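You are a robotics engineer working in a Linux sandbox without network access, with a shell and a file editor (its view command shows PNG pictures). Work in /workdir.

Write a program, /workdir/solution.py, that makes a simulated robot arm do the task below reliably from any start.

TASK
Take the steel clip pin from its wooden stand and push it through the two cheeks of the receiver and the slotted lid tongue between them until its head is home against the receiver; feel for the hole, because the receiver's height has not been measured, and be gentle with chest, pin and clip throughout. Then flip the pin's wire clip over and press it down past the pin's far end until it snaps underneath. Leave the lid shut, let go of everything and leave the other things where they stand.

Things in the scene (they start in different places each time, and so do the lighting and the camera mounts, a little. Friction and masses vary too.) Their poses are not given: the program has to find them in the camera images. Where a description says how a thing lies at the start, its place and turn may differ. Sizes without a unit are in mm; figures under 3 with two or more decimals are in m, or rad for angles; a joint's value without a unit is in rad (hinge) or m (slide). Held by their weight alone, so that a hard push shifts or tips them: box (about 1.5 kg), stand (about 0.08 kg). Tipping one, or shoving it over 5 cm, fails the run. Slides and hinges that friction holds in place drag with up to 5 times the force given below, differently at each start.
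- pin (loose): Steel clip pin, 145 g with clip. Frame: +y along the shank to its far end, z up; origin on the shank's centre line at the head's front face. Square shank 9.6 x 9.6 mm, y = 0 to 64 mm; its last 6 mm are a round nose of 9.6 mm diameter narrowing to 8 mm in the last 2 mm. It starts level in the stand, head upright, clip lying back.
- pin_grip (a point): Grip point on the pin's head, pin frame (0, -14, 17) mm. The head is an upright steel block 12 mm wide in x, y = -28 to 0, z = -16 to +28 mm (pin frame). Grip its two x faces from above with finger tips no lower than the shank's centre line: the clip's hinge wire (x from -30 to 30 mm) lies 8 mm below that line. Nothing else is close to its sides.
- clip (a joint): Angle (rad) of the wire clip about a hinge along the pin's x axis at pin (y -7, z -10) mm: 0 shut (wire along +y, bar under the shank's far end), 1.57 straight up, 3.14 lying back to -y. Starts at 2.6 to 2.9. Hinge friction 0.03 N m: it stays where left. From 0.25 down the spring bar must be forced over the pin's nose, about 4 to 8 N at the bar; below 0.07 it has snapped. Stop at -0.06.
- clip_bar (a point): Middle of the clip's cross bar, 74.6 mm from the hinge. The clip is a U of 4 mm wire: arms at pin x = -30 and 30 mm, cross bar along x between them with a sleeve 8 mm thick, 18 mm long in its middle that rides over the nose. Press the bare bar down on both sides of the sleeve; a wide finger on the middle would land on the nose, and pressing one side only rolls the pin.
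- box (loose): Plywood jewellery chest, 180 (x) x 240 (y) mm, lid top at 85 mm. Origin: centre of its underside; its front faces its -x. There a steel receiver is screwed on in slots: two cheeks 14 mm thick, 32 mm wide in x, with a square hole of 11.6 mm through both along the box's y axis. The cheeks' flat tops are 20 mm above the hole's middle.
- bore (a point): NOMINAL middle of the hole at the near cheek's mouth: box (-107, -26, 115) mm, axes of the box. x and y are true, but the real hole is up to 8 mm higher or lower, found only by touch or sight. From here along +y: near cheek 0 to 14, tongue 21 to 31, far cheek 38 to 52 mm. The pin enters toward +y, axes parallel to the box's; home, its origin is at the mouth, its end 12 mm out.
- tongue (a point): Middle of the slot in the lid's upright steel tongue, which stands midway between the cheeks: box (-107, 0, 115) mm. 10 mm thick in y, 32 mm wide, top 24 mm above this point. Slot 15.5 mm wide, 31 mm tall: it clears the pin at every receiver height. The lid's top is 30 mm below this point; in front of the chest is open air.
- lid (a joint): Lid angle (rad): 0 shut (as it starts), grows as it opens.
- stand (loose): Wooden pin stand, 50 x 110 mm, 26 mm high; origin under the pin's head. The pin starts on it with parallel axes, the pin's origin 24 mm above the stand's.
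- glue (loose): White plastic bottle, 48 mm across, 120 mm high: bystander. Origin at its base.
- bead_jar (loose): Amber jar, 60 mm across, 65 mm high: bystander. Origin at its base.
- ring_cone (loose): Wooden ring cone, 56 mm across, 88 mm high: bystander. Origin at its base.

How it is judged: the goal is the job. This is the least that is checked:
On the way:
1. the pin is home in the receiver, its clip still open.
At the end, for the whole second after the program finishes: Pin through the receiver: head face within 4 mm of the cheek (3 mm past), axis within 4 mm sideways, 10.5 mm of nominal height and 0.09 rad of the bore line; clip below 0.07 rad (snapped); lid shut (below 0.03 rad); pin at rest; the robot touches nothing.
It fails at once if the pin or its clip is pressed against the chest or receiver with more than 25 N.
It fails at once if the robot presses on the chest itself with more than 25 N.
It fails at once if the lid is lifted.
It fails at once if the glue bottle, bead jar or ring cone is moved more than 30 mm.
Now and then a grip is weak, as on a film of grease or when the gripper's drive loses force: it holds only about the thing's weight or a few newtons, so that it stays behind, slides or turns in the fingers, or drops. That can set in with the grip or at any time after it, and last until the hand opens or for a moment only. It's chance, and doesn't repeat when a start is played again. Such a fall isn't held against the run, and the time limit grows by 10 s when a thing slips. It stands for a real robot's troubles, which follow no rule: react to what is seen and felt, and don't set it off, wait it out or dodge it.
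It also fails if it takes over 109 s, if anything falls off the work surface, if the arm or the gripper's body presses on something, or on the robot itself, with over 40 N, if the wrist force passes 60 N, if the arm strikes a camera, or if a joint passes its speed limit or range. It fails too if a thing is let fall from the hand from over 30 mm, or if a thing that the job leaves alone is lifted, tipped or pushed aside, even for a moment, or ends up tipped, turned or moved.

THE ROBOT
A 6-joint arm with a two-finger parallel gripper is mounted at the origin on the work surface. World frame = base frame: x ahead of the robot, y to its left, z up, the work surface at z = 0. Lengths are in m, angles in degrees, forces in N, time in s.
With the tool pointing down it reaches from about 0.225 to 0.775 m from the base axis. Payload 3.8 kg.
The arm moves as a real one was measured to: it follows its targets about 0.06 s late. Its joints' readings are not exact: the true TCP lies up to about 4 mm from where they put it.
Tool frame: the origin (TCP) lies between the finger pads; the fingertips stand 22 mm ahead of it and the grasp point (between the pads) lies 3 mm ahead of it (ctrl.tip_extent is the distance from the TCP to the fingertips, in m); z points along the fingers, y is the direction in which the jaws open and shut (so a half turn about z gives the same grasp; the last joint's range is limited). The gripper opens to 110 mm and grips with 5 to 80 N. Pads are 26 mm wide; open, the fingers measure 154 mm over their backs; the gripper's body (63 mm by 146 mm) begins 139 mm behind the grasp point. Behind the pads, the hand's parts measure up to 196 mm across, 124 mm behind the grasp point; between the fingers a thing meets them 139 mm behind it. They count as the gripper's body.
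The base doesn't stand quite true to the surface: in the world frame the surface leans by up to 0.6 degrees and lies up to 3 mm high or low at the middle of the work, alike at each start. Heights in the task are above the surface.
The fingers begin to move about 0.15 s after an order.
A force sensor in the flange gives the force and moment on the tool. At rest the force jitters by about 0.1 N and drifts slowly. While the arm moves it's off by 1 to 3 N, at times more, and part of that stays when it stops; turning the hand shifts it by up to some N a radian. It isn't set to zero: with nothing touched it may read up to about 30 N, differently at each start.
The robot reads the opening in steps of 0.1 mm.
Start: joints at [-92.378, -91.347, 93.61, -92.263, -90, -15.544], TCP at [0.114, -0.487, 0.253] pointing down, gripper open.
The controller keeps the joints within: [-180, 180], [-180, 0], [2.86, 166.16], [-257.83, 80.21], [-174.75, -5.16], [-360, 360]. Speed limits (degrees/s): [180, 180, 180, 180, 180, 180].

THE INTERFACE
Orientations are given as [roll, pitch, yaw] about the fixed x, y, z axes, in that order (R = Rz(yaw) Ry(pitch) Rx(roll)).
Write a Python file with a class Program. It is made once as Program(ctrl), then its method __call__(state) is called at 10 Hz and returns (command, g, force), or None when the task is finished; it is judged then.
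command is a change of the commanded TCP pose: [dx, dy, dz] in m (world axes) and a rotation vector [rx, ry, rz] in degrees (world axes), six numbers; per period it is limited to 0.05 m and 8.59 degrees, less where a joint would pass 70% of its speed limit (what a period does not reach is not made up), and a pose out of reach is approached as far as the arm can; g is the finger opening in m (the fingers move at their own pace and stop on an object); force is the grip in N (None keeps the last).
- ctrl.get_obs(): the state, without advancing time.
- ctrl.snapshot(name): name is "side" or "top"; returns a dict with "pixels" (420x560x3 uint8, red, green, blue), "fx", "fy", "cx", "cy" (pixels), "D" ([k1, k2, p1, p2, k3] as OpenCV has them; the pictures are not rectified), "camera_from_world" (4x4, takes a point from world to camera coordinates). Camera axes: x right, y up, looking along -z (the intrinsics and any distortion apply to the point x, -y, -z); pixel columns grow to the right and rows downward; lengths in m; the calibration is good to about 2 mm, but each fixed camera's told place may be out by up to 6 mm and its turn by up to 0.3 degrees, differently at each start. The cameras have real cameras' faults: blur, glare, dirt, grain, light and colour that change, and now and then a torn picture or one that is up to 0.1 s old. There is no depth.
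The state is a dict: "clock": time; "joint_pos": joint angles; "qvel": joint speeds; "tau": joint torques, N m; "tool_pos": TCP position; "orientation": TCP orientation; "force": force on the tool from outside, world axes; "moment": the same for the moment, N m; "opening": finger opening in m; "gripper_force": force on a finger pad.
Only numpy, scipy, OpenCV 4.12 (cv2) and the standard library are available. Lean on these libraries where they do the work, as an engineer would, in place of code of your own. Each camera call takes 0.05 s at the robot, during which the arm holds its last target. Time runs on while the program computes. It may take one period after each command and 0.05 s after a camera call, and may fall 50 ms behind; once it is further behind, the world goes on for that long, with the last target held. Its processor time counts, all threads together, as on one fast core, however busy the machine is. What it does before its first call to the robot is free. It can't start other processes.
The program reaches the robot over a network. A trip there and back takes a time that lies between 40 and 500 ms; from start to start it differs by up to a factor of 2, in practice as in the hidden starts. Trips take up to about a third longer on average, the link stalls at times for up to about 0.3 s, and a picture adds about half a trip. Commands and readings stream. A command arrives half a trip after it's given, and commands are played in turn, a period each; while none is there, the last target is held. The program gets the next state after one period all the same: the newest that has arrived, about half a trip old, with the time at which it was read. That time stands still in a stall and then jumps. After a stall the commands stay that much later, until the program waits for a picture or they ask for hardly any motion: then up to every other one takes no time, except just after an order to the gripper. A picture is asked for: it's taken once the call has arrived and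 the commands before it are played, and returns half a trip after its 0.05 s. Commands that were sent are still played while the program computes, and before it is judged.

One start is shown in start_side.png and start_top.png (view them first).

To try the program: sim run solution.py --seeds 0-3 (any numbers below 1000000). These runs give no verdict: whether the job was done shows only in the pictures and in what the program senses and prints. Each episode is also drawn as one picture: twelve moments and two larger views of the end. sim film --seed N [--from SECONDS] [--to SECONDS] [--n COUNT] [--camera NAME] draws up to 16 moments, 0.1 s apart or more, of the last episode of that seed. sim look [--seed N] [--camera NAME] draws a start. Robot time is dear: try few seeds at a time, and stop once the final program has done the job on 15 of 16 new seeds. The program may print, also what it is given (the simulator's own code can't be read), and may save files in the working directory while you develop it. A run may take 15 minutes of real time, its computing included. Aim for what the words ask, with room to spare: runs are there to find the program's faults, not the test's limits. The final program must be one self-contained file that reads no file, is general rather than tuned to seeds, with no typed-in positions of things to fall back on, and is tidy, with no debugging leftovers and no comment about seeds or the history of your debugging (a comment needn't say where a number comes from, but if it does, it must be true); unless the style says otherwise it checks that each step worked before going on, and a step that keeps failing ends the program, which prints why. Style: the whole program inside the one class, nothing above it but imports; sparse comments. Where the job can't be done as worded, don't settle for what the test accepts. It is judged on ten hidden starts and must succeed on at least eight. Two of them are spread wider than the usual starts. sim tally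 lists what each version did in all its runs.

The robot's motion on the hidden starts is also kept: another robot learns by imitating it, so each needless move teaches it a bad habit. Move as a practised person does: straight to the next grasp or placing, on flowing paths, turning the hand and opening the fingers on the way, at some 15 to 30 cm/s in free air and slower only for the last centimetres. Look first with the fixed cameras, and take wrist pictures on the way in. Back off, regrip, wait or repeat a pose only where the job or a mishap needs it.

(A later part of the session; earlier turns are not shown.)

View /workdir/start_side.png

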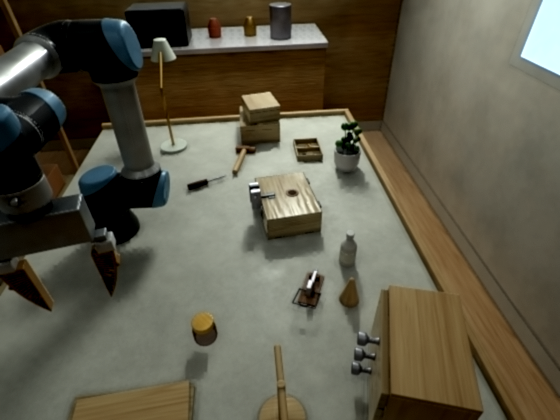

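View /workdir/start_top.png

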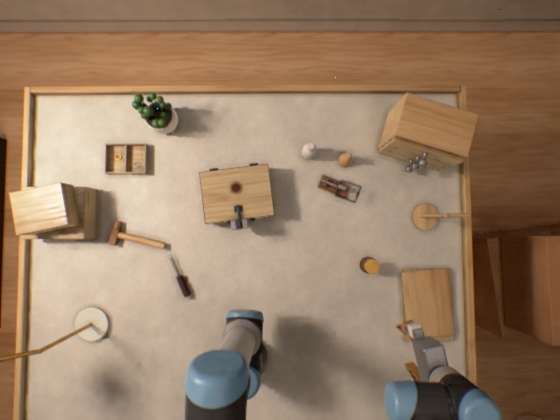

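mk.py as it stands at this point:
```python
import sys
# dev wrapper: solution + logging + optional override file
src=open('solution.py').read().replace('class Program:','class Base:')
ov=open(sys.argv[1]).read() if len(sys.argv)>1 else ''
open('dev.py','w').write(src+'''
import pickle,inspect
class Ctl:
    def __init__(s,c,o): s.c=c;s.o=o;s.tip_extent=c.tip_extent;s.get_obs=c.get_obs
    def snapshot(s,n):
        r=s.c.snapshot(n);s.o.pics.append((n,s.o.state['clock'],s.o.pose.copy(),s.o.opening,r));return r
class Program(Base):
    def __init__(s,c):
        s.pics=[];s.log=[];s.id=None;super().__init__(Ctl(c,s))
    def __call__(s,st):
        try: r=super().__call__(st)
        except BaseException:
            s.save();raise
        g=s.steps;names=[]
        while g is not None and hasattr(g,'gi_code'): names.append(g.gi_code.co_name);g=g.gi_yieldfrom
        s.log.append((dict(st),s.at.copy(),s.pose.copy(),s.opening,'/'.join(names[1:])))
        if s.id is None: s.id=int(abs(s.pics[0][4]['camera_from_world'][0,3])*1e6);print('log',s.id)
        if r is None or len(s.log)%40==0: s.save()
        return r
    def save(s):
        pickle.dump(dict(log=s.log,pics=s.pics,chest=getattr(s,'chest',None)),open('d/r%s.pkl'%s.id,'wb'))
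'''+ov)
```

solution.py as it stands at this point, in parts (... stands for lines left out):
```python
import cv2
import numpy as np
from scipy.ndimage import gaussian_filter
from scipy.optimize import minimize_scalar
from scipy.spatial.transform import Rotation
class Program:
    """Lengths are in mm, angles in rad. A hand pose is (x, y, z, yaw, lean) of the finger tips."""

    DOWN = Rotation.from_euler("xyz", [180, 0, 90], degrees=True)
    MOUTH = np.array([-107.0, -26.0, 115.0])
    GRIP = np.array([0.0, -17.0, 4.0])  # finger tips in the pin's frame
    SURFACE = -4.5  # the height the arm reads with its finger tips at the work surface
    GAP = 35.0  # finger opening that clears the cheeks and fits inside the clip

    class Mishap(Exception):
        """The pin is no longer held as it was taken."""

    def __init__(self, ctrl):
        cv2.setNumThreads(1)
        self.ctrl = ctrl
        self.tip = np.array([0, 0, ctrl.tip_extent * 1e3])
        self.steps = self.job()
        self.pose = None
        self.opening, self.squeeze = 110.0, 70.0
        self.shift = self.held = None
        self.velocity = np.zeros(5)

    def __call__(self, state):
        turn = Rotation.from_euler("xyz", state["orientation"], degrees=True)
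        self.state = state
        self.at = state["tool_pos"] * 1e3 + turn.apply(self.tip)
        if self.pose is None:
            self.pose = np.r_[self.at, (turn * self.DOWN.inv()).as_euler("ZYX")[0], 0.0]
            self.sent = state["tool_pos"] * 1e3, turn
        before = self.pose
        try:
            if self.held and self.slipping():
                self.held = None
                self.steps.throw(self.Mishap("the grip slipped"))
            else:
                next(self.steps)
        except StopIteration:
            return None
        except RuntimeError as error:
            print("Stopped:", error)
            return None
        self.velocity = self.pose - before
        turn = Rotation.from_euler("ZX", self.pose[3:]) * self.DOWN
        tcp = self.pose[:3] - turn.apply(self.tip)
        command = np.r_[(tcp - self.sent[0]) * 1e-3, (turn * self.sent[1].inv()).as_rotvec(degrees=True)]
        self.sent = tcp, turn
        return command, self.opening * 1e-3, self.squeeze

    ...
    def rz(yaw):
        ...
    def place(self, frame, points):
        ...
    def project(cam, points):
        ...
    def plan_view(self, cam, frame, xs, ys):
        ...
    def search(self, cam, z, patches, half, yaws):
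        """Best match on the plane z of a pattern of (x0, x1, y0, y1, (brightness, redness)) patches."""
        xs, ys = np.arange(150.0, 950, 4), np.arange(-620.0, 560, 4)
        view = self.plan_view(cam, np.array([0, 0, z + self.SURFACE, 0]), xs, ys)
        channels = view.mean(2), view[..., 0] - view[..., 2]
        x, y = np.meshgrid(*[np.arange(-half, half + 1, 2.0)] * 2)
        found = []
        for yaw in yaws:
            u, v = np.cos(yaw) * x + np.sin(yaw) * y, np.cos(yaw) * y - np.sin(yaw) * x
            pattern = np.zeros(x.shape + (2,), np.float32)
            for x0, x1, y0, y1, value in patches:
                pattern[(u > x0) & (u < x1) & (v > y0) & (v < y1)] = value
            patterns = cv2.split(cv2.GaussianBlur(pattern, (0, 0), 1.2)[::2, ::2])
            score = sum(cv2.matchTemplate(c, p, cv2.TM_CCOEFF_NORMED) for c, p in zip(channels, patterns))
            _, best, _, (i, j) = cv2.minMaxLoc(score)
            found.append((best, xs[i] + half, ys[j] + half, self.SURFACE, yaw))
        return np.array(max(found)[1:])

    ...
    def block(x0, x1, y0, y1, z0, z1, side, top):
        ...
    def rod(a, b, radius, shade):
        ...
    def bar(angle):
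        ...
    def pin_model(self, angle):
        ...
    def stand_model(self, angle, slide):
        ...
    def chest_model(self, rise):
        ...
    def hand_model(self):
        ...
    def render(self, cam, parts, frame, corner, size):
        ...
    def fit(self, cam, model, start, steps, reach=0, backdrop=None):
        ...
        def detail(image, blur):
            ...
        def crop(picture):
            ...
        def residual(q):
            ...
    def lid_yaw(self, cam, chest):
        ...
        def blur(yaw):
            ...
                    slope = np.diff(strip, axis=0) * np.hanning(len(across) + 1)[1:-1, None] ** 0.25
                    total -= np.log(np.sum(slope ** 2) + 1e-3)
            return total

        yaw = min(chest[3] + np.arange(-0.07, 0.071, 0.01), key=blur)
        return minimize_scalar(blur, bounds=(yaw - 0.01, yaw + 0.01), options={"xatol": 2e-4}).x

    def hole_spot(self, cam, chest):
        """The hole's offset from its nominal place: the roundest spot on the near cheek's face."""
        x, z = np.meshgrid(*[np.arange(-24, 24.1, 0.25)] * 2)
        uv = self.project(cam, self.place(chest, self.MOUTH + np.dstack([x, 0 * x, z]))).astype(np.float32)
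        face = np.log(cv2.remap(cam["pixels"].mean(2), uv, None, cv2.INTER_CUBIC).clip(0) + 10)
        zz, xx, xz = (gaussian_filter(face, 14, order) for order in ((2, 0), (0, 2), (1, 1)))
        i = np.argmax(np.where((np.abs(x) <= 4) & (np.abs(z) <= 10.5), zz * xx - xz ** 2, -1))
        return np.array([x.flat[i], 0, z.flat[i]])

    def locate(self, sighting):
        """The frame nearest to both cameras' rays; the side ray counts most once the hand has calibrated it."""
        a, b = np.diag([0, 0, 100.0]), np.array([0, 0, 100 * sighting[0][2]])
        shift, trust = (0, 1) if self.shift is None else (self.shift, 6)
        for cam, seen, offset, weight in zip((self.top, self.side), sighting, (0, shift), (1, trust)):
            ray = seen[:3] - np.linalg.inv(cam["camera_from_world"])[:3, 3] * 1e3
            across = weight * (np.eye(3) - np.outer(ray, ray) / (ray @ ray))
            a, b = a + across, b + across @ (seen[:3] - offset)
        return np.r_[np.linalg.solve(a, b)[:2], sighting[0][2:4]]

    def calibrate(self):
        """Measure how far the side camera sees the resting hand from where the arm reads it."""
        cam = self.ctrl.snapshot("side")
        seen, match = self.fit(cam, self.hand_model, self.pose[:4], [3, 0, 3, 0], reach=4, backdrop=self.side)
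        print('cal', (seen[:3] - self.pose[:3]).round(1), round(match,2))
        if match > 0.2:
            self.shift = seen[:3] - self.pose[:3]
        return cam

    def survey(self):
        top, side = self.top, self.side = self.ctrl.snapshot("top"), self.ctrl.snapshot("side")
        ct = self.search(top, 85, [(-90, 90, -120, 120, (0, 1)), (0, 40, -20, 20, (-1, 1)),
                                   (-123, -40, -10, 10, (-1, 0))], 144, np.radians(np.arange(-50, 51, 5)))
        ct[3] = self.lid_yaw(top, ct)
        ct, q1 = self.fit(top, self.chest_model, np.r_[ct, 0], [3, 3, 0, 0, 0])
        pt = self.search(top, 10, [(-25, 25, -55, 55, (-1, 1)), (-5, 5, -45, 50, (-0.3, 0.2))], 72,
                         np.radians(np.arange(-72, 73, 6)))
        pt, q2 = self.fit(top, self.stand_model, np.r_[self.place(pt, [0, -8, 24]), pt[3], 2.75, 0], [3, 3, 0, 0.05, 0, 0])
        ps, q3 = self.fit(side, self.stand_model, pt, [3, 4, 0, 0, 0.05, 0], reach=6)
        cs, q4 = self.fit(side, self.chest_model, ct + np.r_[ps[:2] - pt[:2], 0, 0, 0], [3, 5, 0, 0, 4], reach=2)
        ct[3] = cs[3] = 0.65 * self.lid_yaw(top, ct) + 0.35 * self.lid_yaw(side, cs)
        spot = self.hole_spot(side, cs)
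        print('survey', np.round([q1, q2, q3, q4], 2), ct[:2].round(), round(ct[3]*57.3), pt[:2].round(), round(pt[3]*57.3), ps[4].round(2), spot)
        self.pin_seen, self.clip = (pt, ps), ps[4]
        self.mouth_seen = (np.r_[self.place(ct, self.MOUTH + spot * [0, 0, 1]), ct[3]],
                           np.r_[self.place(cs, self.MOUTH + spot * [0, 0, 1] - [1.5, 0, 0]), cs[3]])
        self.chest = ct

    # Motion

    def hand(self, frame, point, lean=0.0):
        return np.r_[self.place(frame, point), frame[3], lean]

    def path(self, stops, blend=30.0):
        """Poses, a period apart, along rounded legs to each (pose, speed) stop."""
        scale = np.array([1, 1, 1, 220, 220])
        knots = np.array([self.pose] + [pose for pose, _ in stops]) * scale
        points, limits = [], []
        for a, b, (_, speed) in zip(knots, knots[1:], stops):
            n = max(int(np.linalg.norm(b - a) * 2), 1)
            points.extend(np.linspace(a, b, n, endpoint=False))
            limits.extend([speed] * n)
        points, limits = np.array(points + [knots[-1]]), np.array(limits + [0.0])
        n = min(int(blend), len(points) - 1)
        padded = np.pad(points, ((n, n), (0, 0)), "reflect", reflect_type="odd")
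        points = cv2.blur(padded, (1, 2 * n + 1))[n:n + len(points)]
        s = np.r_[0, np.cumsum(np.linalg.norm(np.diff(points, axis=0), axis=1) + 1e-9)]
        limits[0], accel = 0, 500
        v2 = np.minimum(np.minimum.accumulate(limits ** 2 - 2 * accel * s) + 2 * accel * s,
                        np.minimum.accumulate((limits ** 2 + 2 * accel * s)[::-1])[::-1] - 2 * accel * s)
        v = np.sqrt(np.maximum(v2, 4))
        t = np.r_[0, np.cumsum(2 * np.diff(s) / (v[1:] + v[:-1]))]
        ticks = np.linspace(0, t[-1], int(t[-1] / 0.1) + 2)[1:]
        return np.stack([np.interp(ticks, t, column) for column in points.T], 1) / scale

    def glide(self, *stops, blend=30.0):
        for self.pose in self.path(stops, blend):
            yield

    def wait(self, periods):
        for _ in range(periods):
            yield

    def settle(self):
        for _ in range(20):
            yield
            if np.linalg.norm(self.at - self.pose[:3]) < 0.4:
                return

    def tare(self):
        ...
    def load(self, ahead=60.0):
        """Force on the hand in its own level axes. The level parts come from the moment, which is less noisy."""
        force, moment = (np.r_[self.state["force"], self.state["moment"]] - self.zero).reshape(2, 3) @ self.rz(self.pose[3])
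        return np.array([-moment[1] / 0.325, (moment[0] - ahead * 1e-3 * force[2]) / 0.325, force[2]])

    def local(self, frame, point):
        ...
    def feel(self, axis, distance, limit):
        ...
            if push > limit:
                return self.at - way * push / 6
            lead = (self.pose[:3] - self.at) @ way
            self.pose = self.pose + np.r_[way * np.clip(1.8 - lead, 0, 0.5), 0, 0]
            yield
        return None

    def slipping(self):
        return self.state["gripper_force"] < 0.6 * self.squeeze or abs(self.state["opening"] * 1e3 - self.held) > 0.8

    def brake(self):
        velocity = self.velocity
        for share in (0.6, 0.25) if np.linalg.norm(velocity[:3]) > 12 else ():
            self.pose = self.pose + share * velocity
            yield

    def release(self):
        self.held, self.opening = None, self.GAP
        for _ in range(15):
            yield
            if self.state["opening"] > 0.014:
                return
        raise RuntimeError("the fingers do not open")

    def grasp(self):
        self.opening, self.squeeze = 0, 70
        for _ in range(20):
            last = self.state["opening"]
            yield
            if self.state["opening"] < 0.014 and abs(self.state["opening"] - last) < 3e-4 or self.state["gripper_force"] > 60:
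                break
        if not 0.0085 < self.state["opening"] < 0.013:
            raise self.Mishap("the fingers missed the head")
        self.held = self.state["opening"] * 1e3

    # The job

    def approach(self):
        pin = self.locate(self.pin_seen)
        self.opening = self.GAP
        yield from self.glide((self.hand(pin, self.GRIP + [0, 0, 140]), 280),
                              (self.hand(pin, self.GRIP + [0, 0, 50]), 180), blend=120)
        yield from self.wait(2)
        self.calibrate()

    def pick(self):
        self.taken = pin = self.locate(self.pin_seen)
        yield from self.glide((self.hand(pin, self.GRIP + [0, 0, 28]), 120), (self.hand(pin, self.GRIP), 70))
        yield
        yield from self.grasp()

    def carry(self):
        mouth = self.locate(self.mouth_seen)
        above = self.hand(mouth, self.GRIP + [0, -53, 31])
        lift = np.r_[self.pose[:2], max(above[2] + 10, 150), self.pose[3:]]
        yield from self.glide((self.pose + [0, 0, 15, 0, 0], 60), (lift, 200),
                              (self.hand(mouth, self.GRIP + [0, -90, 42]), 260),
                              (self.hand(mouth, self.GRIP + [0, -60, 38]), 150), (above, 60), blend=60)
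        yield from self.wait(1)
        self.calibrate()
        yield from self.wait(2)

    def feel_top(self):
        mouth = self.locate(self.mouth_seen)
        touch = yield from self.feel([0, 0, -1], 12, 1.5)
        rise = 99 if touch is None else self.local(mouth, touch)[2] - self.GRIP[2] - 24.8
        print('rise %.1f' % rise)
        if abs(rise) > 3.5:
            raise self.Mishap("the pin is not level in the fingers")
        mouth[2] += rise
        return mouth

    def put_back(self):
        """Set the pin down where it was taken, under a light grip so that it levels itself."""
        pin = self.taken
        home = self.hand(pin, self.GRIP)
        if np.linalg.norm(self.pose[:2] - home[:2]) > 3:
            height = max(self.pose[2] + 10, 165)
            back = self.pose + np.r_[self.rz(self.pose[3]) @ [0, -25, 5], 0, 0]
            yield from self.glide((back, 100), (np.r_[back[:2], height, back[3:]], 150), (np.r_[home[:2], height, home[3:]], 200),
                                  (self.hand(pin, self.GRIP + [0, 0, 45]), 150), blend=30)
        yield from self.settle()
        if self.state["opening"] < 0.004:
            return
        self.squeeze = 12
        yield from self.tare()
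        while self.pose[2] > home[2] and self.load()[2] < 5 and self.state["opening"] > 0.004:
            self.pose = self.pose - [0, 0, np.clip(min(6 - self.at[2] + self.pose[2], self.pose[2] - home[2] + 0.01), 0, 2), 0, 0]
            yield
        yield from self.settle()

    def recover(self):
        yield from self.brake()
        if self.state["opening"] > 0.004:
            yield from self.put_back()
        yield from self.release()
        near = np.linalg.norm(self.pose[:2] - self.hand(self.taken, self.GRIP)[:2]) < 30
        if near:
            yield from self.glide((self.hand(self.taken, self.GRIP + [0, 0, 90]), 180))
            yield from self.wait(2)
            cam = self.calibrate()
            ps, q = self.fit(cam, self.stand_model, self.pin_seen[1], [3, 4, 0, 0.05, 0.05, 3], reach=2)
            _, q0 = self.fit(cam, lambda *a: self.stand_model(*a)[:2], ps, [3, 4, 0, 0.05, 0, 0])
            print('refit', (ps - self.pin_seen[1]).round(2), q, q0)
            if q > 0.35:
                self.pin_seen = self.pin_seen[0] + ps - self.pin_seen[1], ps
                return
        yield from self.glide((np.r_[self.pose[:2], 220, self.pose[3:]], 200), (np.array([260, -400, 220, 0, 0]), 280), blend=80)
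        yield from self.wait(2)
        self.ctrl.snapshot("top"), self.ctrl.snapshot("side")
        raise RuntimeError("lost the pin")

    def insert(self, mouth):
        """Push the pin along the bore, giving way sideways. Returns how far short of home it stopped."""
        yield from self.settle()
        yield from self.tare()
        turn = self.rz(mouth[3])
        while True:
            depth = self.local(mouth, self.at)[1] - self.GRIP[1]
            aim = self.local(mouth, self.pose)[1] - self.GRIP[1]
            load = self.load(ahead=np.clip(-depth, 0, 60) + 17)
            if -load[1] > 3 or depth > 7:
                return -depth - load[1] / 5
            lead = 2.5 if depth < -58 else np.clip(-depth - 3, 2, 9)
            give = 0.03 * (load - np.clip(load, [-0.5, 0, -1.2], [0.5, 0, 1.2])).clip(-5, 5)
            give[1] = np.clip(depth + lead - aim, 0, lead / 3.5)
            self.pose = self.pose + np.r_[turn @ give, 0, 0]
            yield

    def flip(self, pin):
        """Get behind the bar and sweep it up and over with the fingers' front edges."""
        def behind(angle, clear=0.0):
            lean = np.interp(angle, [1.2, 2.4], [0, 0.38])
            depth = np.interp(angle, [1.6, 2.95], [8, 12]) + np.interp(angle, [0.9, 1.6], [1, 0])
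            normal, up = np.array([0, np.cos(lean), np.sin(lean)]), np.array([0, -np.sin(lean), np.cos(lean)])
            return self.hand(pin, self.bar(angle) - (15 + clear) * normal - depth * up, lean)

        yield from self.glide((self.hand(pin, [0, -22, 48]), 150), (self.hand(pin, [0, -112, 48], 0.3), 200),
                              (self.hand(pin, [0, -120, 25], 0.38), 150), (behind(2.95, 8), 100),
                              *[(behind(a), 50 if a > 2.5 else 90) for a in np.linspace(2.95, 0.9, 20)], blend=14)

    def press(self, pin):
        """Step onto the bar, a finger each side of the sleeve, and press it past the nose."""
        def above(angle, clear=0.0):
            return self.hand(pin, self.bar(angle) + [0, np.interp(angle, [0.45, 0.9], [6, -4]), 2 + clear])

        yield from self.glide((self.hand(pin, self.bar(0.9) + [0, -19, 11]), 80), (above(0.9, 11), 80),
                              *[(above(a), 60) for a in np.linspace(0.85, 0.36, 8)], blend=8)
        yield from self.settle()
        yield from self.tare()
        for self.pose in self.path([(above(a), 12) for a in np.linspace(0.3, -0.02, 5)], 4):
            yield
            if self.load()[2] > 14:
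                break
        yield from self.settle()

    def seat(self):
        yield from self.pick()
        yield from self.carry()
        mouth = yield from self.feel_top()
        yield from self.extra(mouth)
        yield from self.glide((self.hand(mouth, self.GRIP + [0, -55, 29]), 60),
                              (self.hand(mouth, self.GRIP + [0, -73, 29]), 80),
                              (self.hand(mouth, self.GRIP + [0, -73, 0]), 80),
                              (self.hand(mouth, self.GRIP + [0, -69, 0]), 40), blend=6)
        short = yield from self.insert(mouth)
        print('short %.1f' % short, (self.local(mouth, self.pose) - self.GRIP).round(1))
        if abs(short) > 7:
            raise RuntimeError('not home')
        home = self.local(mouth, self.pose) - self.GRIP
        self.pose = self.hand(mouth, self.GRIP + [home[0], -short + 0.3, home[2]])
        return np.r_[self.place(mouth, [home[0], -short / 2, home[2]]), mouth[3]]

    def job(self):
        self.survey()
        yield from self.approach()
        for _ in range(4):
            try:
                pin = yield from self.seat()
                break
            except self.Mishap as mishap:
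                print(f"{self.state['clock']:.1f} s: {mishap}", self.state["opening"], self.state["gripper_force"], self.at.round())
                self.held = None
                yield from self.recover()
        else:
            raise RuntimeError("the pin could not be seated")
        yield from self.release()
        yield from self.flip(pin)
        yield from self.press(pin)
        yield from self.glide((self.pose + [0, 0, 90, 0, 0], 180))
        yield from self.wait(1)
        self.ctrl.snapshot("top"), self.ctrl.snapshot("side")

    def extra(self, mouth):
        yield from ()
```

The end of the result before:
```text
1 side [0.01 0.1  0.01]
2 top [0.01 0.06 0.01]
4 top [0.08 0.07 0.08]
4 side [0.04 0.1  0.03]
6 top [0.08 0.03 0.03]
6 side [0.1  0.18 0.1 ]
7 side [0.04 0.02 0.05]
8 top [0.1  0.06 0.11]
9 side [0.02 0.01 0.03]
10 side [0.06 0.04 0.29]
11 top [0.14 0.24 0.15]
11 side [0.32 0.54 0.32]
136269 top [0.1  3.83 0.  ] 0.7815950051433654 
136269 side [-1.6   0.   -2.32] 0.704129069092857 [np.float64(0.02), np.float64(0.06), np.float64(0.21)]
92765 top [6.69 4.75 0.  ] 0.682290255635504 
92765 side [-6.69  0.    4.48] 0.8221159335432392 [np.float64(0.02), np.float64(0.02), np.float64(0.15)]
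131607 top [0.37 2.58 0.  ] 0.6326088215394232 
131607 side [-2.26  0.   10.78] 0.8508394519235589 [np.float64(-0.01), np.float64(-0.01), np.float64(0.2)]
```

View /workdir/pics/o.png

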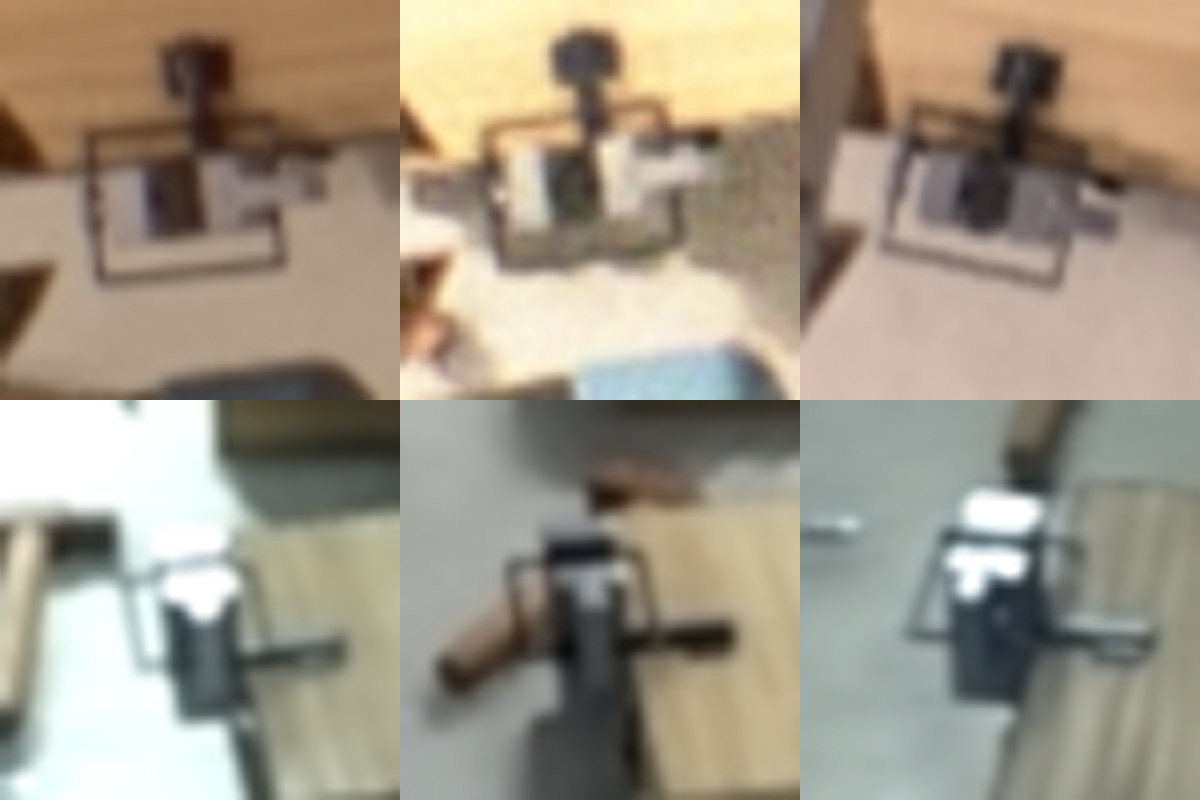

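```bash
cd /workdir; python3 - <<'E'
import pickle,cv2,numpy as np
V=[]
for s,n in((11,'side'),(10,'side'),(11,'top'),(1,'side')):
    d=pickle.load(open(f'd/s{s}.pkl','rb'));V.append(np.hstack([x['pixels'] for x in d[n]]))
cv2.imwrite('pics/o.png',np.vstack(V)[...,::-1])
E
```

View /workdir/pics/o.png

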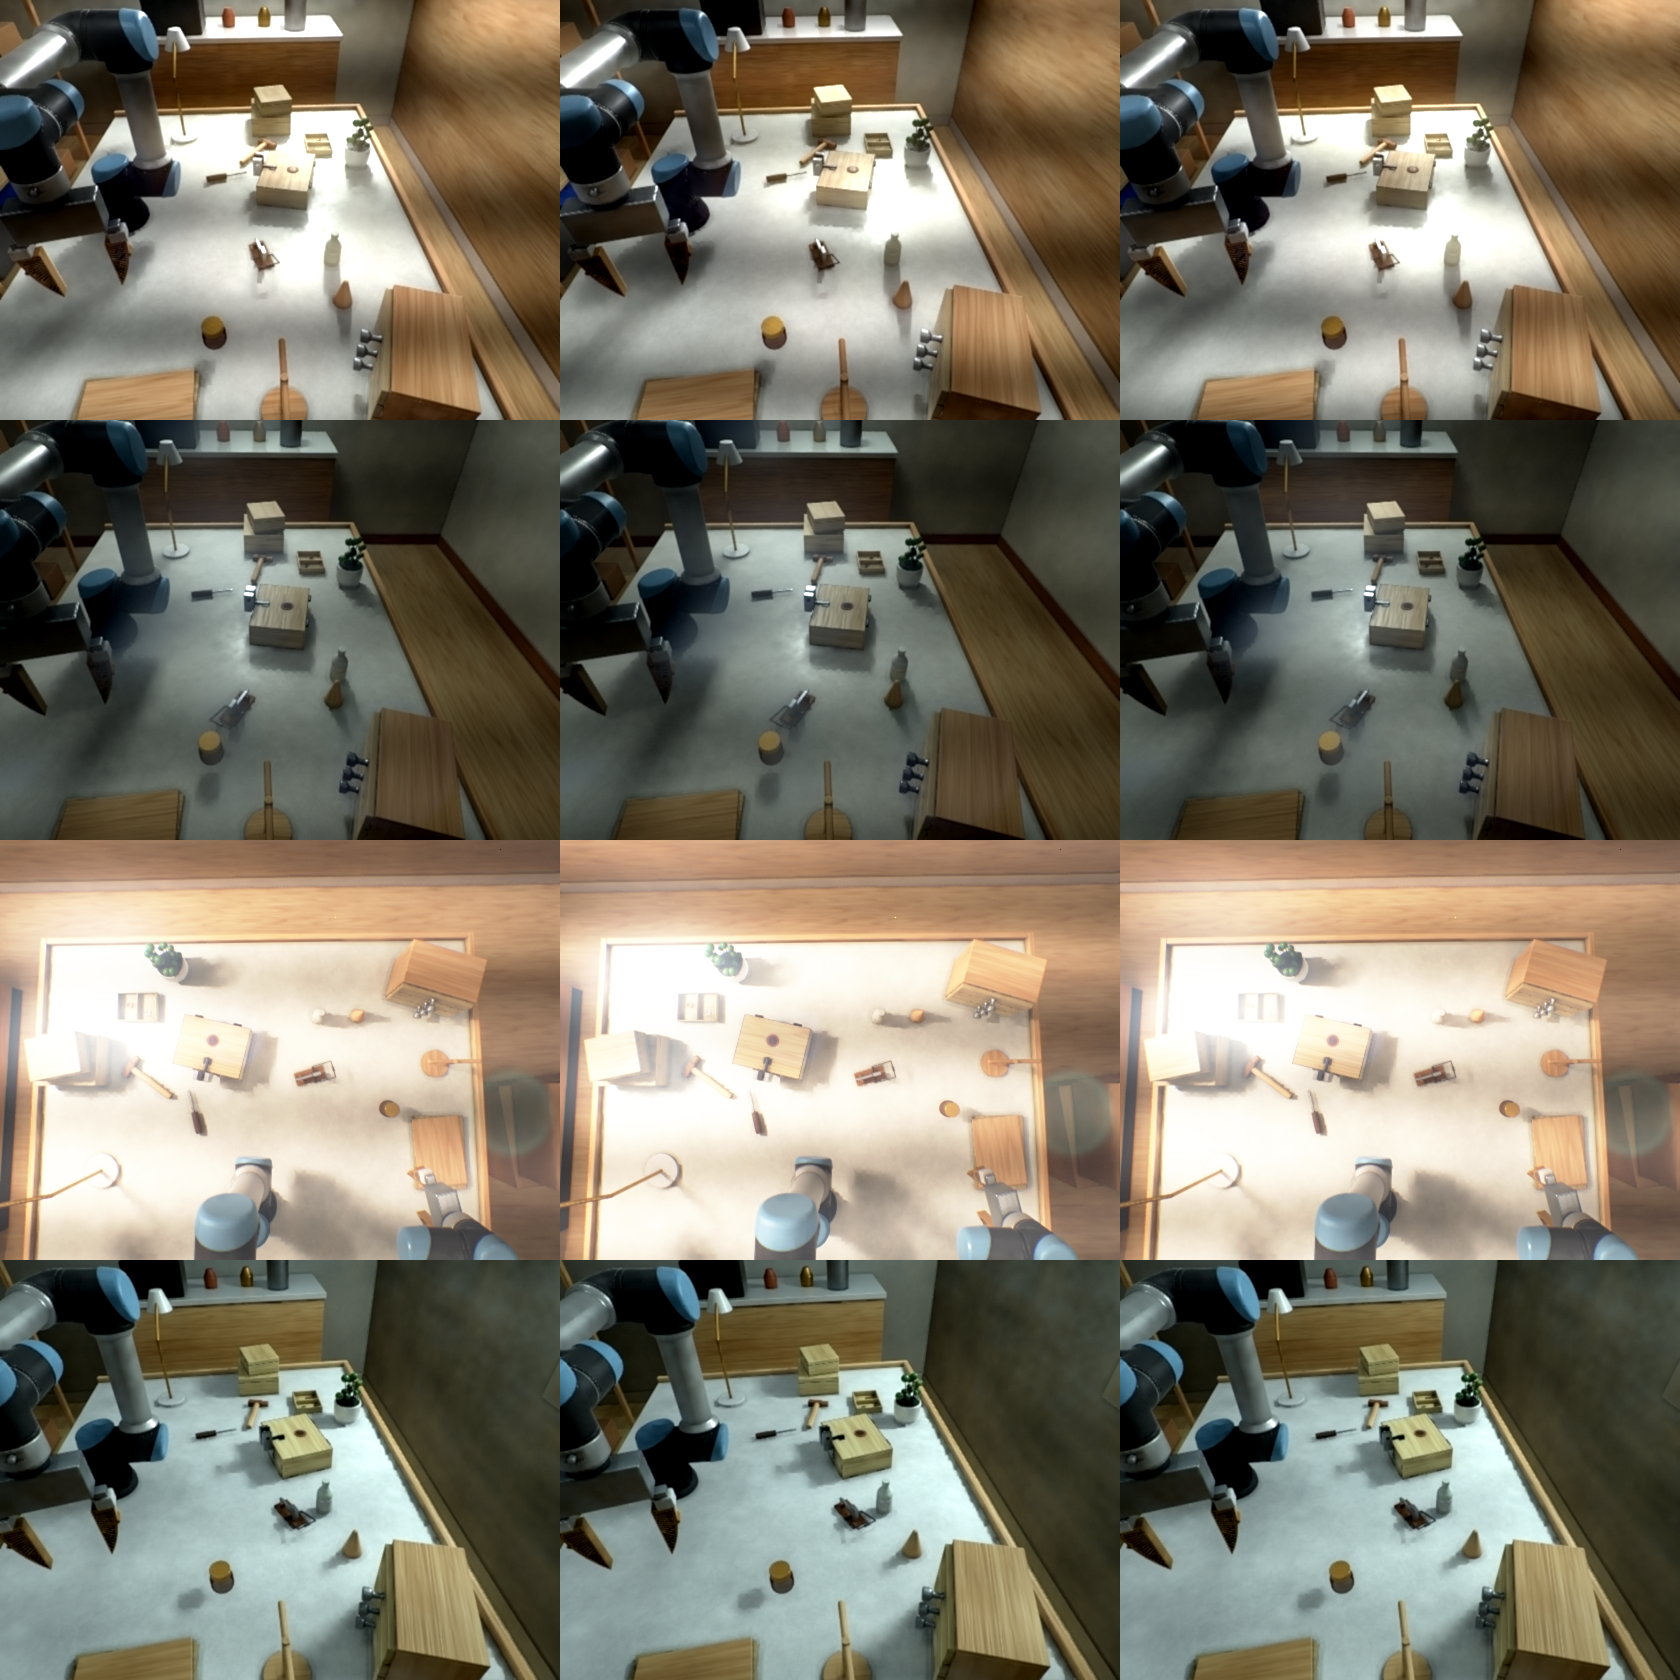

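```bash
cd /workdir; python3 - <<'E'
s=open('solution.py').read()
a=s.index("    def locate(");
head=s[:a]
head=head.replace('''        return np.array([x.flat[i], 0, z.flat[i]])''','''        return z.flat[i]''').replace('''def hole_spot(self, cam, chest):
        """The hole's offset from its nominal place: the roundest spot on the near cheek's face."""''','''def hole_rise(self, cam, chest):
        """Height of the hole above nominal, taken as the roundest spot on the near cheek's face."""''')
head=head.replace('''"""Best match on the plane z of''','''"""The three best separate matches on the plane z of''').replace('''        return np.array(max(found)[1:])
''','''        frames = []
        for _, *frame in sorted(found, reverse=True):
            if all(np.hypot(*(other[:2] - frame[:2])) > half / 2 for other in frames):
                frames.append(np.array(frame))
        return frames[:3]
''')
head=head.replace('''        self.pose = None
''','''        self.state = self.at = self.pose = self.sent = self.zero = None
        self.top = self.side = self.pin_seen = self.mouth_seen = self.taken = None
''')
head=head.replace('''    GAP = 35.0''','''    SIGHT_BIAS = -1.5  # sideways offset of the hole as felt from the hole as seen
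    GAP = 35.0''')
body='''    def locate(self, sighting):
        """The frame nearest to both cameras' rays; the side ray counts most once the hand has calibrated it."""
        a, b = np.diag([0, 0, 100.0]), np.array([0, 0, 100 * sighting[0][2]])
        shift, trust = (0, 1) if self.shift is None else (self.shift, 6)
        for cam, seen, offset, weight in zip((self.top, self.side), sighting, (0, shift), (1, trust)):
            ray = seen[:3] - np.linalg.inv(cam["camera_from_world"])[:3, 3] * 1e3
            across = weight * (np.eye(3) - np.outer(ray, ray) / (ray @ ray))
            a, b = a + across, b + across @ (seen[:3] - offset)
        return np.r_[np.linalg.solve(a, b)[:2], sighting[0][2:4]]

    def calibrate(self):
        """Measure how far the side camera sees the resting hand from where the arm reads it."""
        for _ in range(3):
            cam = self.ctrl.snapshot("side")
            seen, match = self.fit(cam, self.hand_model, self.pose[:4], [3, 0, 3, 0], reach=6, backdrop=self.side)
            shift = seen[:3] - self.pose[:3]
            self.note('cal', shift.round(1), round(match, 2))
            if match > 0.2 and (self.shift is None or np.all(np.abs(shift - self.shift) < [5, 1, 9])):
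                self.shift = shift
                break
        return cam

    def find_chest(self, cam):
        patches = [(-90, 90, -120, 120, (0, 1)), (0, 40, -20, 20, (-1, 1)), (-123, -40, -10, 10, (-1, 0))]
        for frame in self.search(cam, 85, patches, 144, np.radians(np.arange(-50, 51, 5))):
            frame[3] = self.lid_yaw(cam, frame)
            frame, match = self.fit(cam, self.chest_model, np.r_[frame, 0], [3, 3, 0, 0, 0])
            self.note('chest', frame[:2].round(), round(frame[3] * 57.3), round(match, 2))
            if match > 0.17:
                return frame
        return None

    def find_stand(self, cam):
        patches = [(-25, 25, -55, 55, (-1, 1)), (-5, 5, -45, 50, (-0.3, 0.2))]
        for frame in self.search(cam, 10, patches, 72, np.radians(np.arange(-84, 85, 6))):
            frame, match = self.fit(cam, self.stand_model, np.r_[self.place(frame, [0, -8, 24]), frame[3], 2.75, 0],
                                    [3, 3, 0, 0.05, 0, 0])
            self.note('stand', frame[:2].round(), round(frame[3] * 57.3), round(match, 2))
            if match > 0.5:
                return frame
        return None

    def survey(self):
        for _ in range(4):
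            self.top, self.side = self.ctrl.snapshot("top"), self.ctrl.snapshot("side")
            chest, pin = self.find_chest(self.top), self.find_stand(self.top)
            if chest is None or pin is None:
                continue
            pin_side, pin_match = self.fit(self.side, self.stand_model, pin, [3, 4, 0, 0, 0.05, 0], reach=8)
            apart = np.r_[pin_side[:2] - pin[:2], 0, 0, 0]
            chest_side, match = self.fit(self.side, self.chest_model, chest + apart, [3, 5, 0, 0, 4], reach=2)
            self.note('side', round(pin_match, 2), round(match, 2), apart[:2].round(1), (chest_side - chest - apart)[:2].round(1))
            if pin_match > 0.3 and match > 0.15:
                break
        else:
            raise RuntimeError("the cameras do not show both the chest and the pin")
        yaw = 0.65 * self.lid_yaw(self.top, chest) + 0.35 * self.lid_yaw(self.side, chest_side)
        chest[3] = chest_side[3] = yaw
        mouth = self.MOUTH + [self.SIGHT_BIAS, 0, self.hole_rise(self.side, chest_side)]
        self.pin_seen = pin, pin_side
        self.mouth_seen = [np.r_[self.place(frame, mouth), yaw] for frame in (chest, chest_side)]

    def clip_angle(self, pin):
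        def model(angle):
            parts = self.pin_model(angle)
            return parts[:1] + parts[3:8]

        cam = self.ctrl.snapshot("side")
        start = pin + np.r_[np.zeros(3) if self.shift is None else self.shift, 0]
        fits = [self.fit(cam, model, np.r_[start, angle], [2, 0, 2, 0, 0.05], backdrop=self.side)
                for angle in (0, 0.2, 0.4, 0.6, 0.9)]
        return max(fits, key=lambda fit: fit[1])[0][4]

'''
a=s.index("    # Motion");b=s.index("    def slipping(")
motion=s[a:b].replace("    # Motion","    # Motion and touch")
motion=motion.replace('''        force, moment = (np.r_[self.state["force"], self.state["moment"]] - self.zero).reshape(2, 3) @ self.rz(self.pose[3])
''','''        wrench = np.r_[self.state["force"], self.state["moment"]] - self.zero
        force, moment = wrench.reshape(2, 3) @ self.rz(self.pose[3])
''')
rest='''    def brake(self):
        velocity = self.velocity
        if np.linalg.norm(velocity[:3]) > 12:
            for share in (0.6, 0.25):
                self.pose = self.pose + share * velocity
                yield

    def slipping(self):
        return self.state["gripper_force"] < 0.75 * self.squeeze or abs(self.state["opening"] * 1e3 - self.held) > 1.5

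    def grasp(self):
        self.opening, self.squeeze = 0, 70
        for _ in range(12):
            yield
            if self.state["gripper_force"] > 60:
                break
        if not 0.006 < self.state["opening"] < 0.013:
            raise self.Mishap("the fingers missed the head")
        self.held = self.state["opening"] * 1e3

    def release(self):
        self.held, self.opening = None, self.GAP
        for _ in range(20):
            yield
            if self.state["opening"] > 0.0125:
                return
        raise RuntimeError("the fingers do not open")

    # The job

    def holding(self, frame, x, y, z):
        """The hand pose that puts the held pin's origin at (x, y, z) of a frame."""
        return self.hand(frame, self.GRIP + [x, y, z])

    def approach(self):
        pin = self.locate(self.pin_seen)
        self.opening = self.GAP
        yield from self.glide((self.holding(pin, 0, 0, 140), 280), (self.holding(pin, 0, 0, 50), 180), blend=120)
        yield from self.wait(2)
        self.calibrate()

    def pick(self):
        self.taken = self.locate(self.pin_seen)
        grip = self.holding(self.taken, 0, 0, 0)
        if self.pose[2] > grip[2] + 35:
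            yield from self.glide((grip + [0, 0, 28, 0, 0], 120), (grip, 70))
        else:
            yield from self.glide((grip, 70))
        yield
        yield from self.grasp()

    def carry(self):
        mouth = self.locate(self.mouth_seen)
        above = self.holding(mouth, 0, -53, 30)
        lift = np.r_[self.pose[:2], max(above[2] + 10, 155), self.pose[3:]]
        yield from self.glide((self.pose + [0, 0, 15, 0, 0], 60), (lift, 200), (self.holding(mouth, 0, -90, 42), 260),
                              (self.holding(mouth, 0, -60, 38), 150), (above, 60), blend=60)
        yield from self.wait(1)
        self.calibrate()
        yield from self.wait(1)

    def feel_height(self):
        """Lay the shank's end on the near cheek's top, then line up before the hole."""
        mouth = self.locate(self.mouth_seen)
        touch = yield from self.feel([0, 0, -1], 10, 1.5)
        rise = np.inf if touch is None else self.local(mouth, touch)[2] - self.GRIP[2] - 24.8
        self.note('rise %.1f' % rise)
        if abs(rise) > 4:
            raise self.Mishap("the pin is not level in the fingers")
        mouth[2] += rise
        yield from self.glide((self.holding(mouth, 0, -55, 29), 60), (self.holding(mouth, 0, -74, 29), 90),
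                              (self.holding(mouth, 0, -74, 0), 90), (self.holding(mouth, 0, -69, 0), 40), blend=8)
        return mouth

    def feel_side(self, mouth):
        """Touch the near cheek's outer side with the shank, then line up before the hole."""
        yield from self.glide((self.holding(mouth, 0, -72, 0), 60), (self.holding(mouth, -28, -72, 0), 90),
                              (self.holding(mouth, -28, -53, 0), 60), blend=6)
        yield from self.settle()
        touch = yield from self.feel([1, 0, 0], 15, 0.7)
        if touch is None:
            raise self.Mishap("the cheek was not felt")
        offset = self.local(mouth, touch)[0] + 20.8
        self.note('dx %.1f' % offset)
        mouth = np.r_[self.place(mouth, [offset, 0, 0]), mouth[3]]
        yield from self.glide((self.holding(mouth, -25, -55, 0), 60), (self.holding(mouth, -25, -74, 0), 90),
                              (self.holding(mouth, 0, -74, 0), 90), (self.holding(mouth, 0, -69, 0), 40), blend=6)
        return mouth

    def push(self, mouth):
        """Push the pin along the bore, giving way sideways, until it meets resistance or needs a fresh grip.

        Returns the place of its origin in the mouth's frame.
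        """
        yield from self.settle()
        yield from self.tare()
        weak, deadline = False, self.state["clock"] + 15
        while self.state["clock"] < deadline:
            origin, aim = self.local(mouth, self.at) - self.GRIP, self.local(mouth, self.pose) - self.GRIP
            depth = origin[1]
            self.inside = depth > -58
            weak = weak or self.slipping()
            load = self.load(ahead=np.clip(-depth, 0, 60) + 17)
            if -load[1] > 2.5 or depth > 7 or weak and (-42 < aim[1] < -31 or aim[1] > -18 and depth > -22):
                aim[1] = depth + load[1] / 10 if -load[1] > 2.5 else aim[1]
                self.pose = self.holding(mouth, *aim)
                return aim
            # Creep where the nose enters each cheek and where the head comes home.
            creep_from = -70 if depth < -60 else -29 if depth < -25 else -4
            give = 0.03 * (load - np.clip(load, [-0.5, 0, -1.2], [0.5, 0, 1.2])).clip(-5, 5)
            give[1] = np.clip(np.clip(creep_from, depth + 2.2, depth + 10) - aim[1], 0, 3 if aim[1] < creep_from else 0.7)
            self.pose = self.holding(mouth, *(aim + give))
            yield
        raise RuntimeError("the arm does not follow")

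    def regrip_in_hole(self, mouth, origin):
        """Let the pin sag as far as the cheeks allow, take it at that slope and level it."""
        slope, middle = (2 / 14, 7) if origin[1] < -22 else (2 / 52, 26)
        pivot = np.array([origin[0], middle, origin[2]])
        tips = pivot + Rotation.from_euler("x", slope).apply(origin + self.GRIP - pivot)
        yield from self.settle()
        yield from self.release()
        yield from self.glide((self.hand(mouth, tips, slope), 60))
        yield from self.wait(2)
        yield from self.grasp()
        yield from self.glide((self.holding(mouth, *origin), 40))

    def seat(self):
        """Take the pin and push it home. Returns its frame there."""
        yield from self.pick()
        yield from self.carry()
        mouth = yield from self.feel_height()
        side_felt = False
        for _ in range(4):
            origin = yield from self.push(mouth)
            self.note('stop', origin.round(1))
            if -7 < origin[1] < 7 and not self.slipping():
                return np.r_[self.place(mouth, origin * [1, 0.5, 1]), mouth[3]]
            if origin[1] > -46:
                origin[1] = min(origin[1] - 1, -4)
                yield from self.glide((self.holding(mouth, *origin), 40))
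                yield from self.regrip_in_hole(mouth, origin)
                continue
            self.inside = False
            if side_felt or origin[1] > -57:
                raise self.Mishap("the pin does not enter the hole")
            mouth, side_felt = (yield from self.feel_side(mouth)), True
        raise RuntimeError("the pin keeps jamming in the receiver")

    def put_back(self):
        """Set the pin down where it was taken, under a light grip so that it levels itself."""
        grip = self.holding(self.taken, 0, 0, 0)
        stops = [(grip + [0, 0, 28, 0, 0], 120)] if self.pose[2] > grip[2] + 28 else []
        if np.linalg.norm(self.pose[:2] - grip[:2]) > 3:
            back = self.pose + np.r_[self.rz(self.pose[3]) @ [0, -30, 0], 0, 0]
            stops = [(back, 100), (np.r_[back[:2], 170, back[3:]], 150), (np.r_[grip[:2], 170, grip[3:]], 200)] + stops
        for self.pose in self.path(stops) if stops else ():
            yield
            if self.state["opening"] < 0.004:
                return
        yield from self.settle()
        yield from self.tare()
        self.squeeze = 12
        while self.pose[2] > grip[2] and self.load()[2] < 5 and self.state["opening"] > 0.004:
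            self.pose = np.r_[self.pose[:2], max(self.pose[2] - 2, min(self.at[2] - 6, self.pose[2]), grip[2]),
                              self.pose[3:]]
            yield
        yield from self.settle()

    def recover(self, look):
        """Get the pin back into its stand and the open hand over it."""
        if self.inside:
            raise RuntimeError("the pin is stuck part of the way in")
        yield from self.brake()
        look = look or self.pose[2] > self.taken[2] + 35
        if self.state["opening"] > 0.004:
            yield from self.put_back()
        yield from self.release()
        if not look:
            return
        above = self.holding(self.taken, 0, 0, 90)
        if np.linalg.norm(self.pose[:2] - above[:2]) > 30:
            raise RuntimeError("the pin was dropped away from its stand")
        yield from self.glide((above, 180))
        yield from self.wait(2)
        cam = self.calibrate()
        top, side = self.pin_seen
        now, match = self.fit(cam, self.stand_model, side, [3, 4, 0, 0.05, 0.05, 3], reach=2)
        _, empty = self.fit(cam, lambda *shape: self.stand_model(*shape)[:2], now, [3, 4, 0, 0.05, 0, 0])
        self.note('refit', (now - side).round(2), match, empty)
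        if match < empty + 0.08:
            raise RuntimeError("the pin is no longer in its stand")
        self.pin_seen = top + now - side, now

    def flip(self, pin):
        """Get behind the bar and sweep it up and over with the fingers' front edges."""
        def behind(angle, clear=0.0):
            lean, depth = np.interp(angle, [1.2, 2.4], [0, 0.38]), np.interp(angle, [0.9, 1.6, 2.95], [9, 8, 12])
            offset = Rotation.from_euler("x", lean).apply([0, 15 + clear, depth])
            return self.hand(pin, self.bar(angle) - offset, lean)

        height = max(48, self.local(pin, self.pose)[2])
        yield from self.glide((self.hand(pin, [0, -22, height]), 150), (self.hand(pin, [0, -110, height], 0.3), 220),
                              (self.hand(pin, [0, -120, 25], 0.38), 160), (behind(2.95, 8), 100),
                              *[(behind(a), 50 if a > 2.5 else 100) for a in np.linspace(2.95, 0.9, 20)], blend=16)

    def press(self, pin):
        """Step onto the bar, a finger each side of the sleeve, and press it past the nose. True if a snap was felt."""
        def above(angle, clear=0.0):
            return self.hand(pin, self.bar(angle) + [0, np.interp(angle, [0.45, 0.9], [6, -4]), 2 + clear])

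        stops = [(self.hand(pin, self.bar(0.9) + [0, -19, 11]), 80), (above(0.9, 11), 80)]
        stops += [(above(a), 70 if a > 0.27 else 14) for a in np.linspace(0.85, -0.02, 19)]
        forces = []
        for self.pose in self.path(stops, 8):
            yield
            if self.local(pin, self.at)[2] < 14:
                forces.append(self.state["force"][2])
                if forces[-1] - forces[0] > 13:
                    return False
        for _ in range(3):
            yield
            forces.append(self.state["force"][2])
        self.note('snap', np.round(np.array(forces) - forces[0], 1).tolist())
        return max(forces) - max(forces[0], forces[-1]) > 2.5

    def job(self):
        self.survey()
        yield from self.approach()
        for attempt in range(5):
            try:
                pin = yield from self.seat()
                break
            except self.Mishap as mishap:
                print(f"{self.state['clock']:.1f} s: {mishap}")
                self.held = None
                yield from self.recover(look=attempt > 0)
        else:
            raise RuntimeError("the pin could not be seated")
        yield from self.release()
        for _ in range(2):
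            yield from self.flip(pin)
            snapped = yield from self.press(pin)
            yield from self.glide((self.pose + [0, 0, 100, 0, 0], 200))
            if snapped or self.clip_angle(pin) < 0.09:
                print("The pin is home and the clip is shut.")
                return
        raise RuntimeError("the clip does not snap")
'''
s=head+body+motion+rest
s=s.replace("if self.held and self.slipping():","if self.held and not self.inside and self.slipping():").replace("        self.velocity = np.zeros(5)\n","        self.velocity, self.inside = np.zeros(5), False\n")
open('solution.py','w').write(s)
m=open('mk.py').read()
m=m.replace("    def save(s):","""    def note(s,*a): print(*a)
    def job(s):
        yield from super().job()
        pin=s.final;print('angle %.2f'%s.clip_angle(pin),end=' ')
        c=s.ctrl.snapshot('top')
        def m(a): p=s.pin_model(a);return p[:1]+p[3:8]
        ch,_=s.fit(c,s.chest_model,np.r_[s.chest,0],[3,3,0,0,0]);M=np.r_[s.place(ch,s.MOUTH),ch[3]]
        p,q=s.fit(c,m,np.r_[M[:2],pin[2:],0],[3,3,0,0,0],reach=2,backdrop=s.top)
        print('pin from mouth',s.local(M,p)[:2].round(1),'box moved',(ch[:2]-s.chest[:2]).round(1))
    def flip(s,pin):
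        s.final=pin;yield from super().flip(pin)
    def find_chest(s,cam):
        r=super().find_chest(cam)
        if r is not None: s.chest=r[:4]
        return r
    def save(s):""")
open('mk.py','w').write(m)
E
python3 mk.py; sim run dev.py --seeds 20-27 2>&1 | grep -v -e drawn -e printed
```

```text
seed 20: ran (26.52 s, 0.82 s of it while the program computed)
  peaks (forces smoothed over 0.04 s; joint_speed as a share of its limit): {'wrist_N': 4.9, 'joint_speed': 0.28}
    chest [521. 100.] 0 0.43
    stand [ 493. -260.] 21 0.84
    side 0.6 0.5 [ 2.5 -1.3] [-1.  -3.1]
    log 126907
    cal [-0.6  0.   0.1] 0.3
    cal [-0.5  0.  -2.5] 0.57
    rise 1.6
    stop [-0.  -1.5  0. ]
    snap [0.0, 0.3, -0.2, 0.2, 0.6, -0.2, 1.1, 2.0, 3.6, 4.1, 3.3, 1.6, 1.1, 0.7, -0.0, -0.3, -0.2, 0.1, -0.7, -0.5]
    The pin is home and the clip is shut.
    angle 0.05 pin from mouth [-1.3 -0.1] box moved [0.  0.4]
seed 21: ran (30.04 s, 0.77 s of it while the program computed)
  peaks (forces smoothed over 0.04 s; joint_speed as a share of its limit): {'wrist_N': 5.89, 'joint_speed': 0.32}
    chest [542. 153.] -12 0.46
    stand [ 587. -292.] 1 0.81
    side 0.69 0.46 [-8.6 -9.5] [ 0.1 -3.4]
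    log 108783
    cal [-4.3  0.  -0.1] 0.42
    cal [-2.4  0.  -1.7] 0.54
    rise -2.2
    stop [ 0.6 -0.9 -0. ]
    snap [0.0, 0.1, -0.3, -0.2, -0.2, 0.2, 1.5, 1.9, 3.0, 3.9, 3.8, 1.7, 1.3, 0.8, 0.0, -0.2, -0.5, -0.4, -0.7]
    The pin is home and the clip is shut.
    angle 0.04 pin from mouth [-1.3  0.3] box moved [-0.6  1.4]
seed 22: ran (29.42 s, 1.0 s of it while the program computed)
  peaks (forces smoothed over 0.04 s; joint_speed as a share of its limit): {'wrist_N': 5.89, 'joint_speed': 0.23}
    chest [601. 101.] 4 0.49
    stand [ 614. -147.] 4 0.83
    side 0.63 0.53 [-1.2  2.9] [-0.9  4.5]
    log 88384
    cal [-4.1  0.   5.9] 0.43
    cal [-3.9  0.   5.8] 0.55
    rise -1.5
    stop [-0. -2. -0.]
    snap [0.0, -0.1, -0.4, 0.4, 0.2, 0.4, 1.1, 1.9, 2.8, 4.4, 4.1, 1.3, 1.2, 1.3, 1.1, -0.2, 0.5, 0.2, -0.1]
    The pin is home and the clip is shut.
    angle 0.01 pin from mouth [-2.  1.] box moved [-0.   1.1]
seed 23: ran (39.01 s, 1.43 s of it while the program computed)
  peaks (forces smoothed over 0.04 s; joint_speed as a share of its limit): {'wrist_N': 15.84, 'joint_speed': 0.27}
    chest [600. 157.] -11 0.41
    stand [ 470. -297.] 14 0.86
    side 0.66 0.39 [-5.5 -1.2] [-5.3  1.7]
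    log 118993
    cal [-7.7  0.   2. ] 0.45
    5.4 s: the grip slipped
    9.6 s: the grip slipped
    cal [-7.7  0.   2.2] 0.46
    refit [-0.76 -0.62  0.    0.01  0.02  2.38] 0.4927442221650504 0.12005519859618874
    cal [-8.8  0.   0.3] 0.53
    rise -1.2
    stop [ 0.  -1.9  0. ]
    snap [0.0, 0.2, -0.5, -0.2, -0.2, -0.1, 0.6, 1.4, 2.1, 3.1, 3.3, 3.4, 1.2, 0.7, 0.0, -0.9, -0.5, -1.0, -0.7]
    The pin is home and the clip is shut.
    angle 0.04 pin from mouth [-0.5  0.8] box moved [-0.6  1.8]
seed 24: ran (27.17 s, 1.25 s of it while the program computed)
  peaks (forces smoothed over 0.04 s; joint_speed as a share of its limit): {'wrist_N': 4.86, 'joint_speed': 0.3}
    chest [510. 168.] 0 0.41
    stand [ 447. -289.] -17 0.8
    side 0.65 0.5 [  3.7 -16.4] [ 0.5 -2.9]
    log 94696
    cal [-1.4  0.  -2.2] 0.34
    cal [-3.1  0.  -4.8] 0.57
    rise 1.6
    stop [ 0.1 -0.8 -0. ]
    snap [0.0, -0.5, -0.7, -0.2, -0.1, 0.7, 1.8, 2.5, 3.5, 3.9, 1.7, 1.2, 1.2, 1.1, -0.5, -0.5, -0.8, -0.3]
    The pin is home and the clip is shut.
    angle 0.04 pin from mouth [-1.2 -0. ] box moved [-0.4  1.8]
seed 25: ran (28.17 s, 1.14 s of it while the program computed)
  peaks (forces smoothed over 0.04 s; joint_speed as a share of its limit): {'wrist_N': 5.47, 'joint_speed': 0.32}
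    chest [582. -52.] -4 0.44
    stand [ 543. -339.] -38 0.77
    side 0.51 0.54 [6.8 6.6] [0.6 3.8]
    log 96324
    cal [ 1.2  0.  11.5] 0.41
    cal [ 0.6  0.  10. ] 0.48
    rise -2.0
    stop [ 0.4  0.6 -0. ]
    snap [0.0, 0.8, 0.9, 0.8, 0.4, 0.8, 1.9, 2.6, 4.1, 3.9, 2.0, 1.5, 1.4, 0.7, -0.4, 0.1, 0.3, 0.0, 0.4]
    The pin is home and the clip is shut.
    angle 0.00 pin from mouth [0.3 1.6] box moved [-0.3  0.9]
seed 26: ran (27.11 s, 0.79 s of it while the program computed)
  peaks (forces smoothed over 0.04 s; joint_speed as a share of its limit): {'wrist_N': 5.88, 'joint_speed': 0.26}
    chest [517.  98.] 6 0.37
    stand [ 552. -161.] 21 0.77
    side 0.49 0.49 [ 6.7 -3.5] [-3.3  2.3]
    log 107477
    cal [-2.7  0.   5.4] 0.42
    cal [-2.6  0.   2.3] 0.55
    rise 0.4
    stop [ 0.9 -3.1 -0. ]
    snap [0.0, -0.7, -0.6, -0.4, -0.5, -0.1, 0.8, 1.7, 2.9, 3.6, 1.9, 0.5, 0.8, 0.6, -0.0, -0.6, -0.3, -0.7, -0.3]
    The pin is home and the clip is shut.
    angle 0.01 pin from mouth [-1.   0.9] box moved [0.  1.2]
seed 27: ran (29.43 s, 1.23 s of it while the program computed)
  peaks (forces smoothed over 0.04 s; joint_speed as a share of its limit): {'wrist_N': 5.28, 'joint_speed': 0.29}
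    chest [631. -45.] -5 0.38
    stand [ 443. -230.] -18 0.83
    side 0.81 0.53 [-7.   4.5] [-1.6 -3.9]
    log 108572
    cal [-2.4  0.   4. ] 0.48
    5.7 s: the grip slipped
    cal [-3.6  0.   1.6] 0.62
    rise 1.9
    stop [-0.1  0.6  0. ]
    snap [0.0, -0.2, -0.2, 0.1, -0.2, 0.7, 0.6, 1.8, 2.0, 2.7, 3.6, 4.1, 3.4, 1.5, 0.3, -0.6, -0.4, -0.5, -0.3]
    The pin is home and the clip is shut.
    angle -0.01 pin from mouth [-1.5  1.5] box moved [-0.7  0.8]
8 run
```

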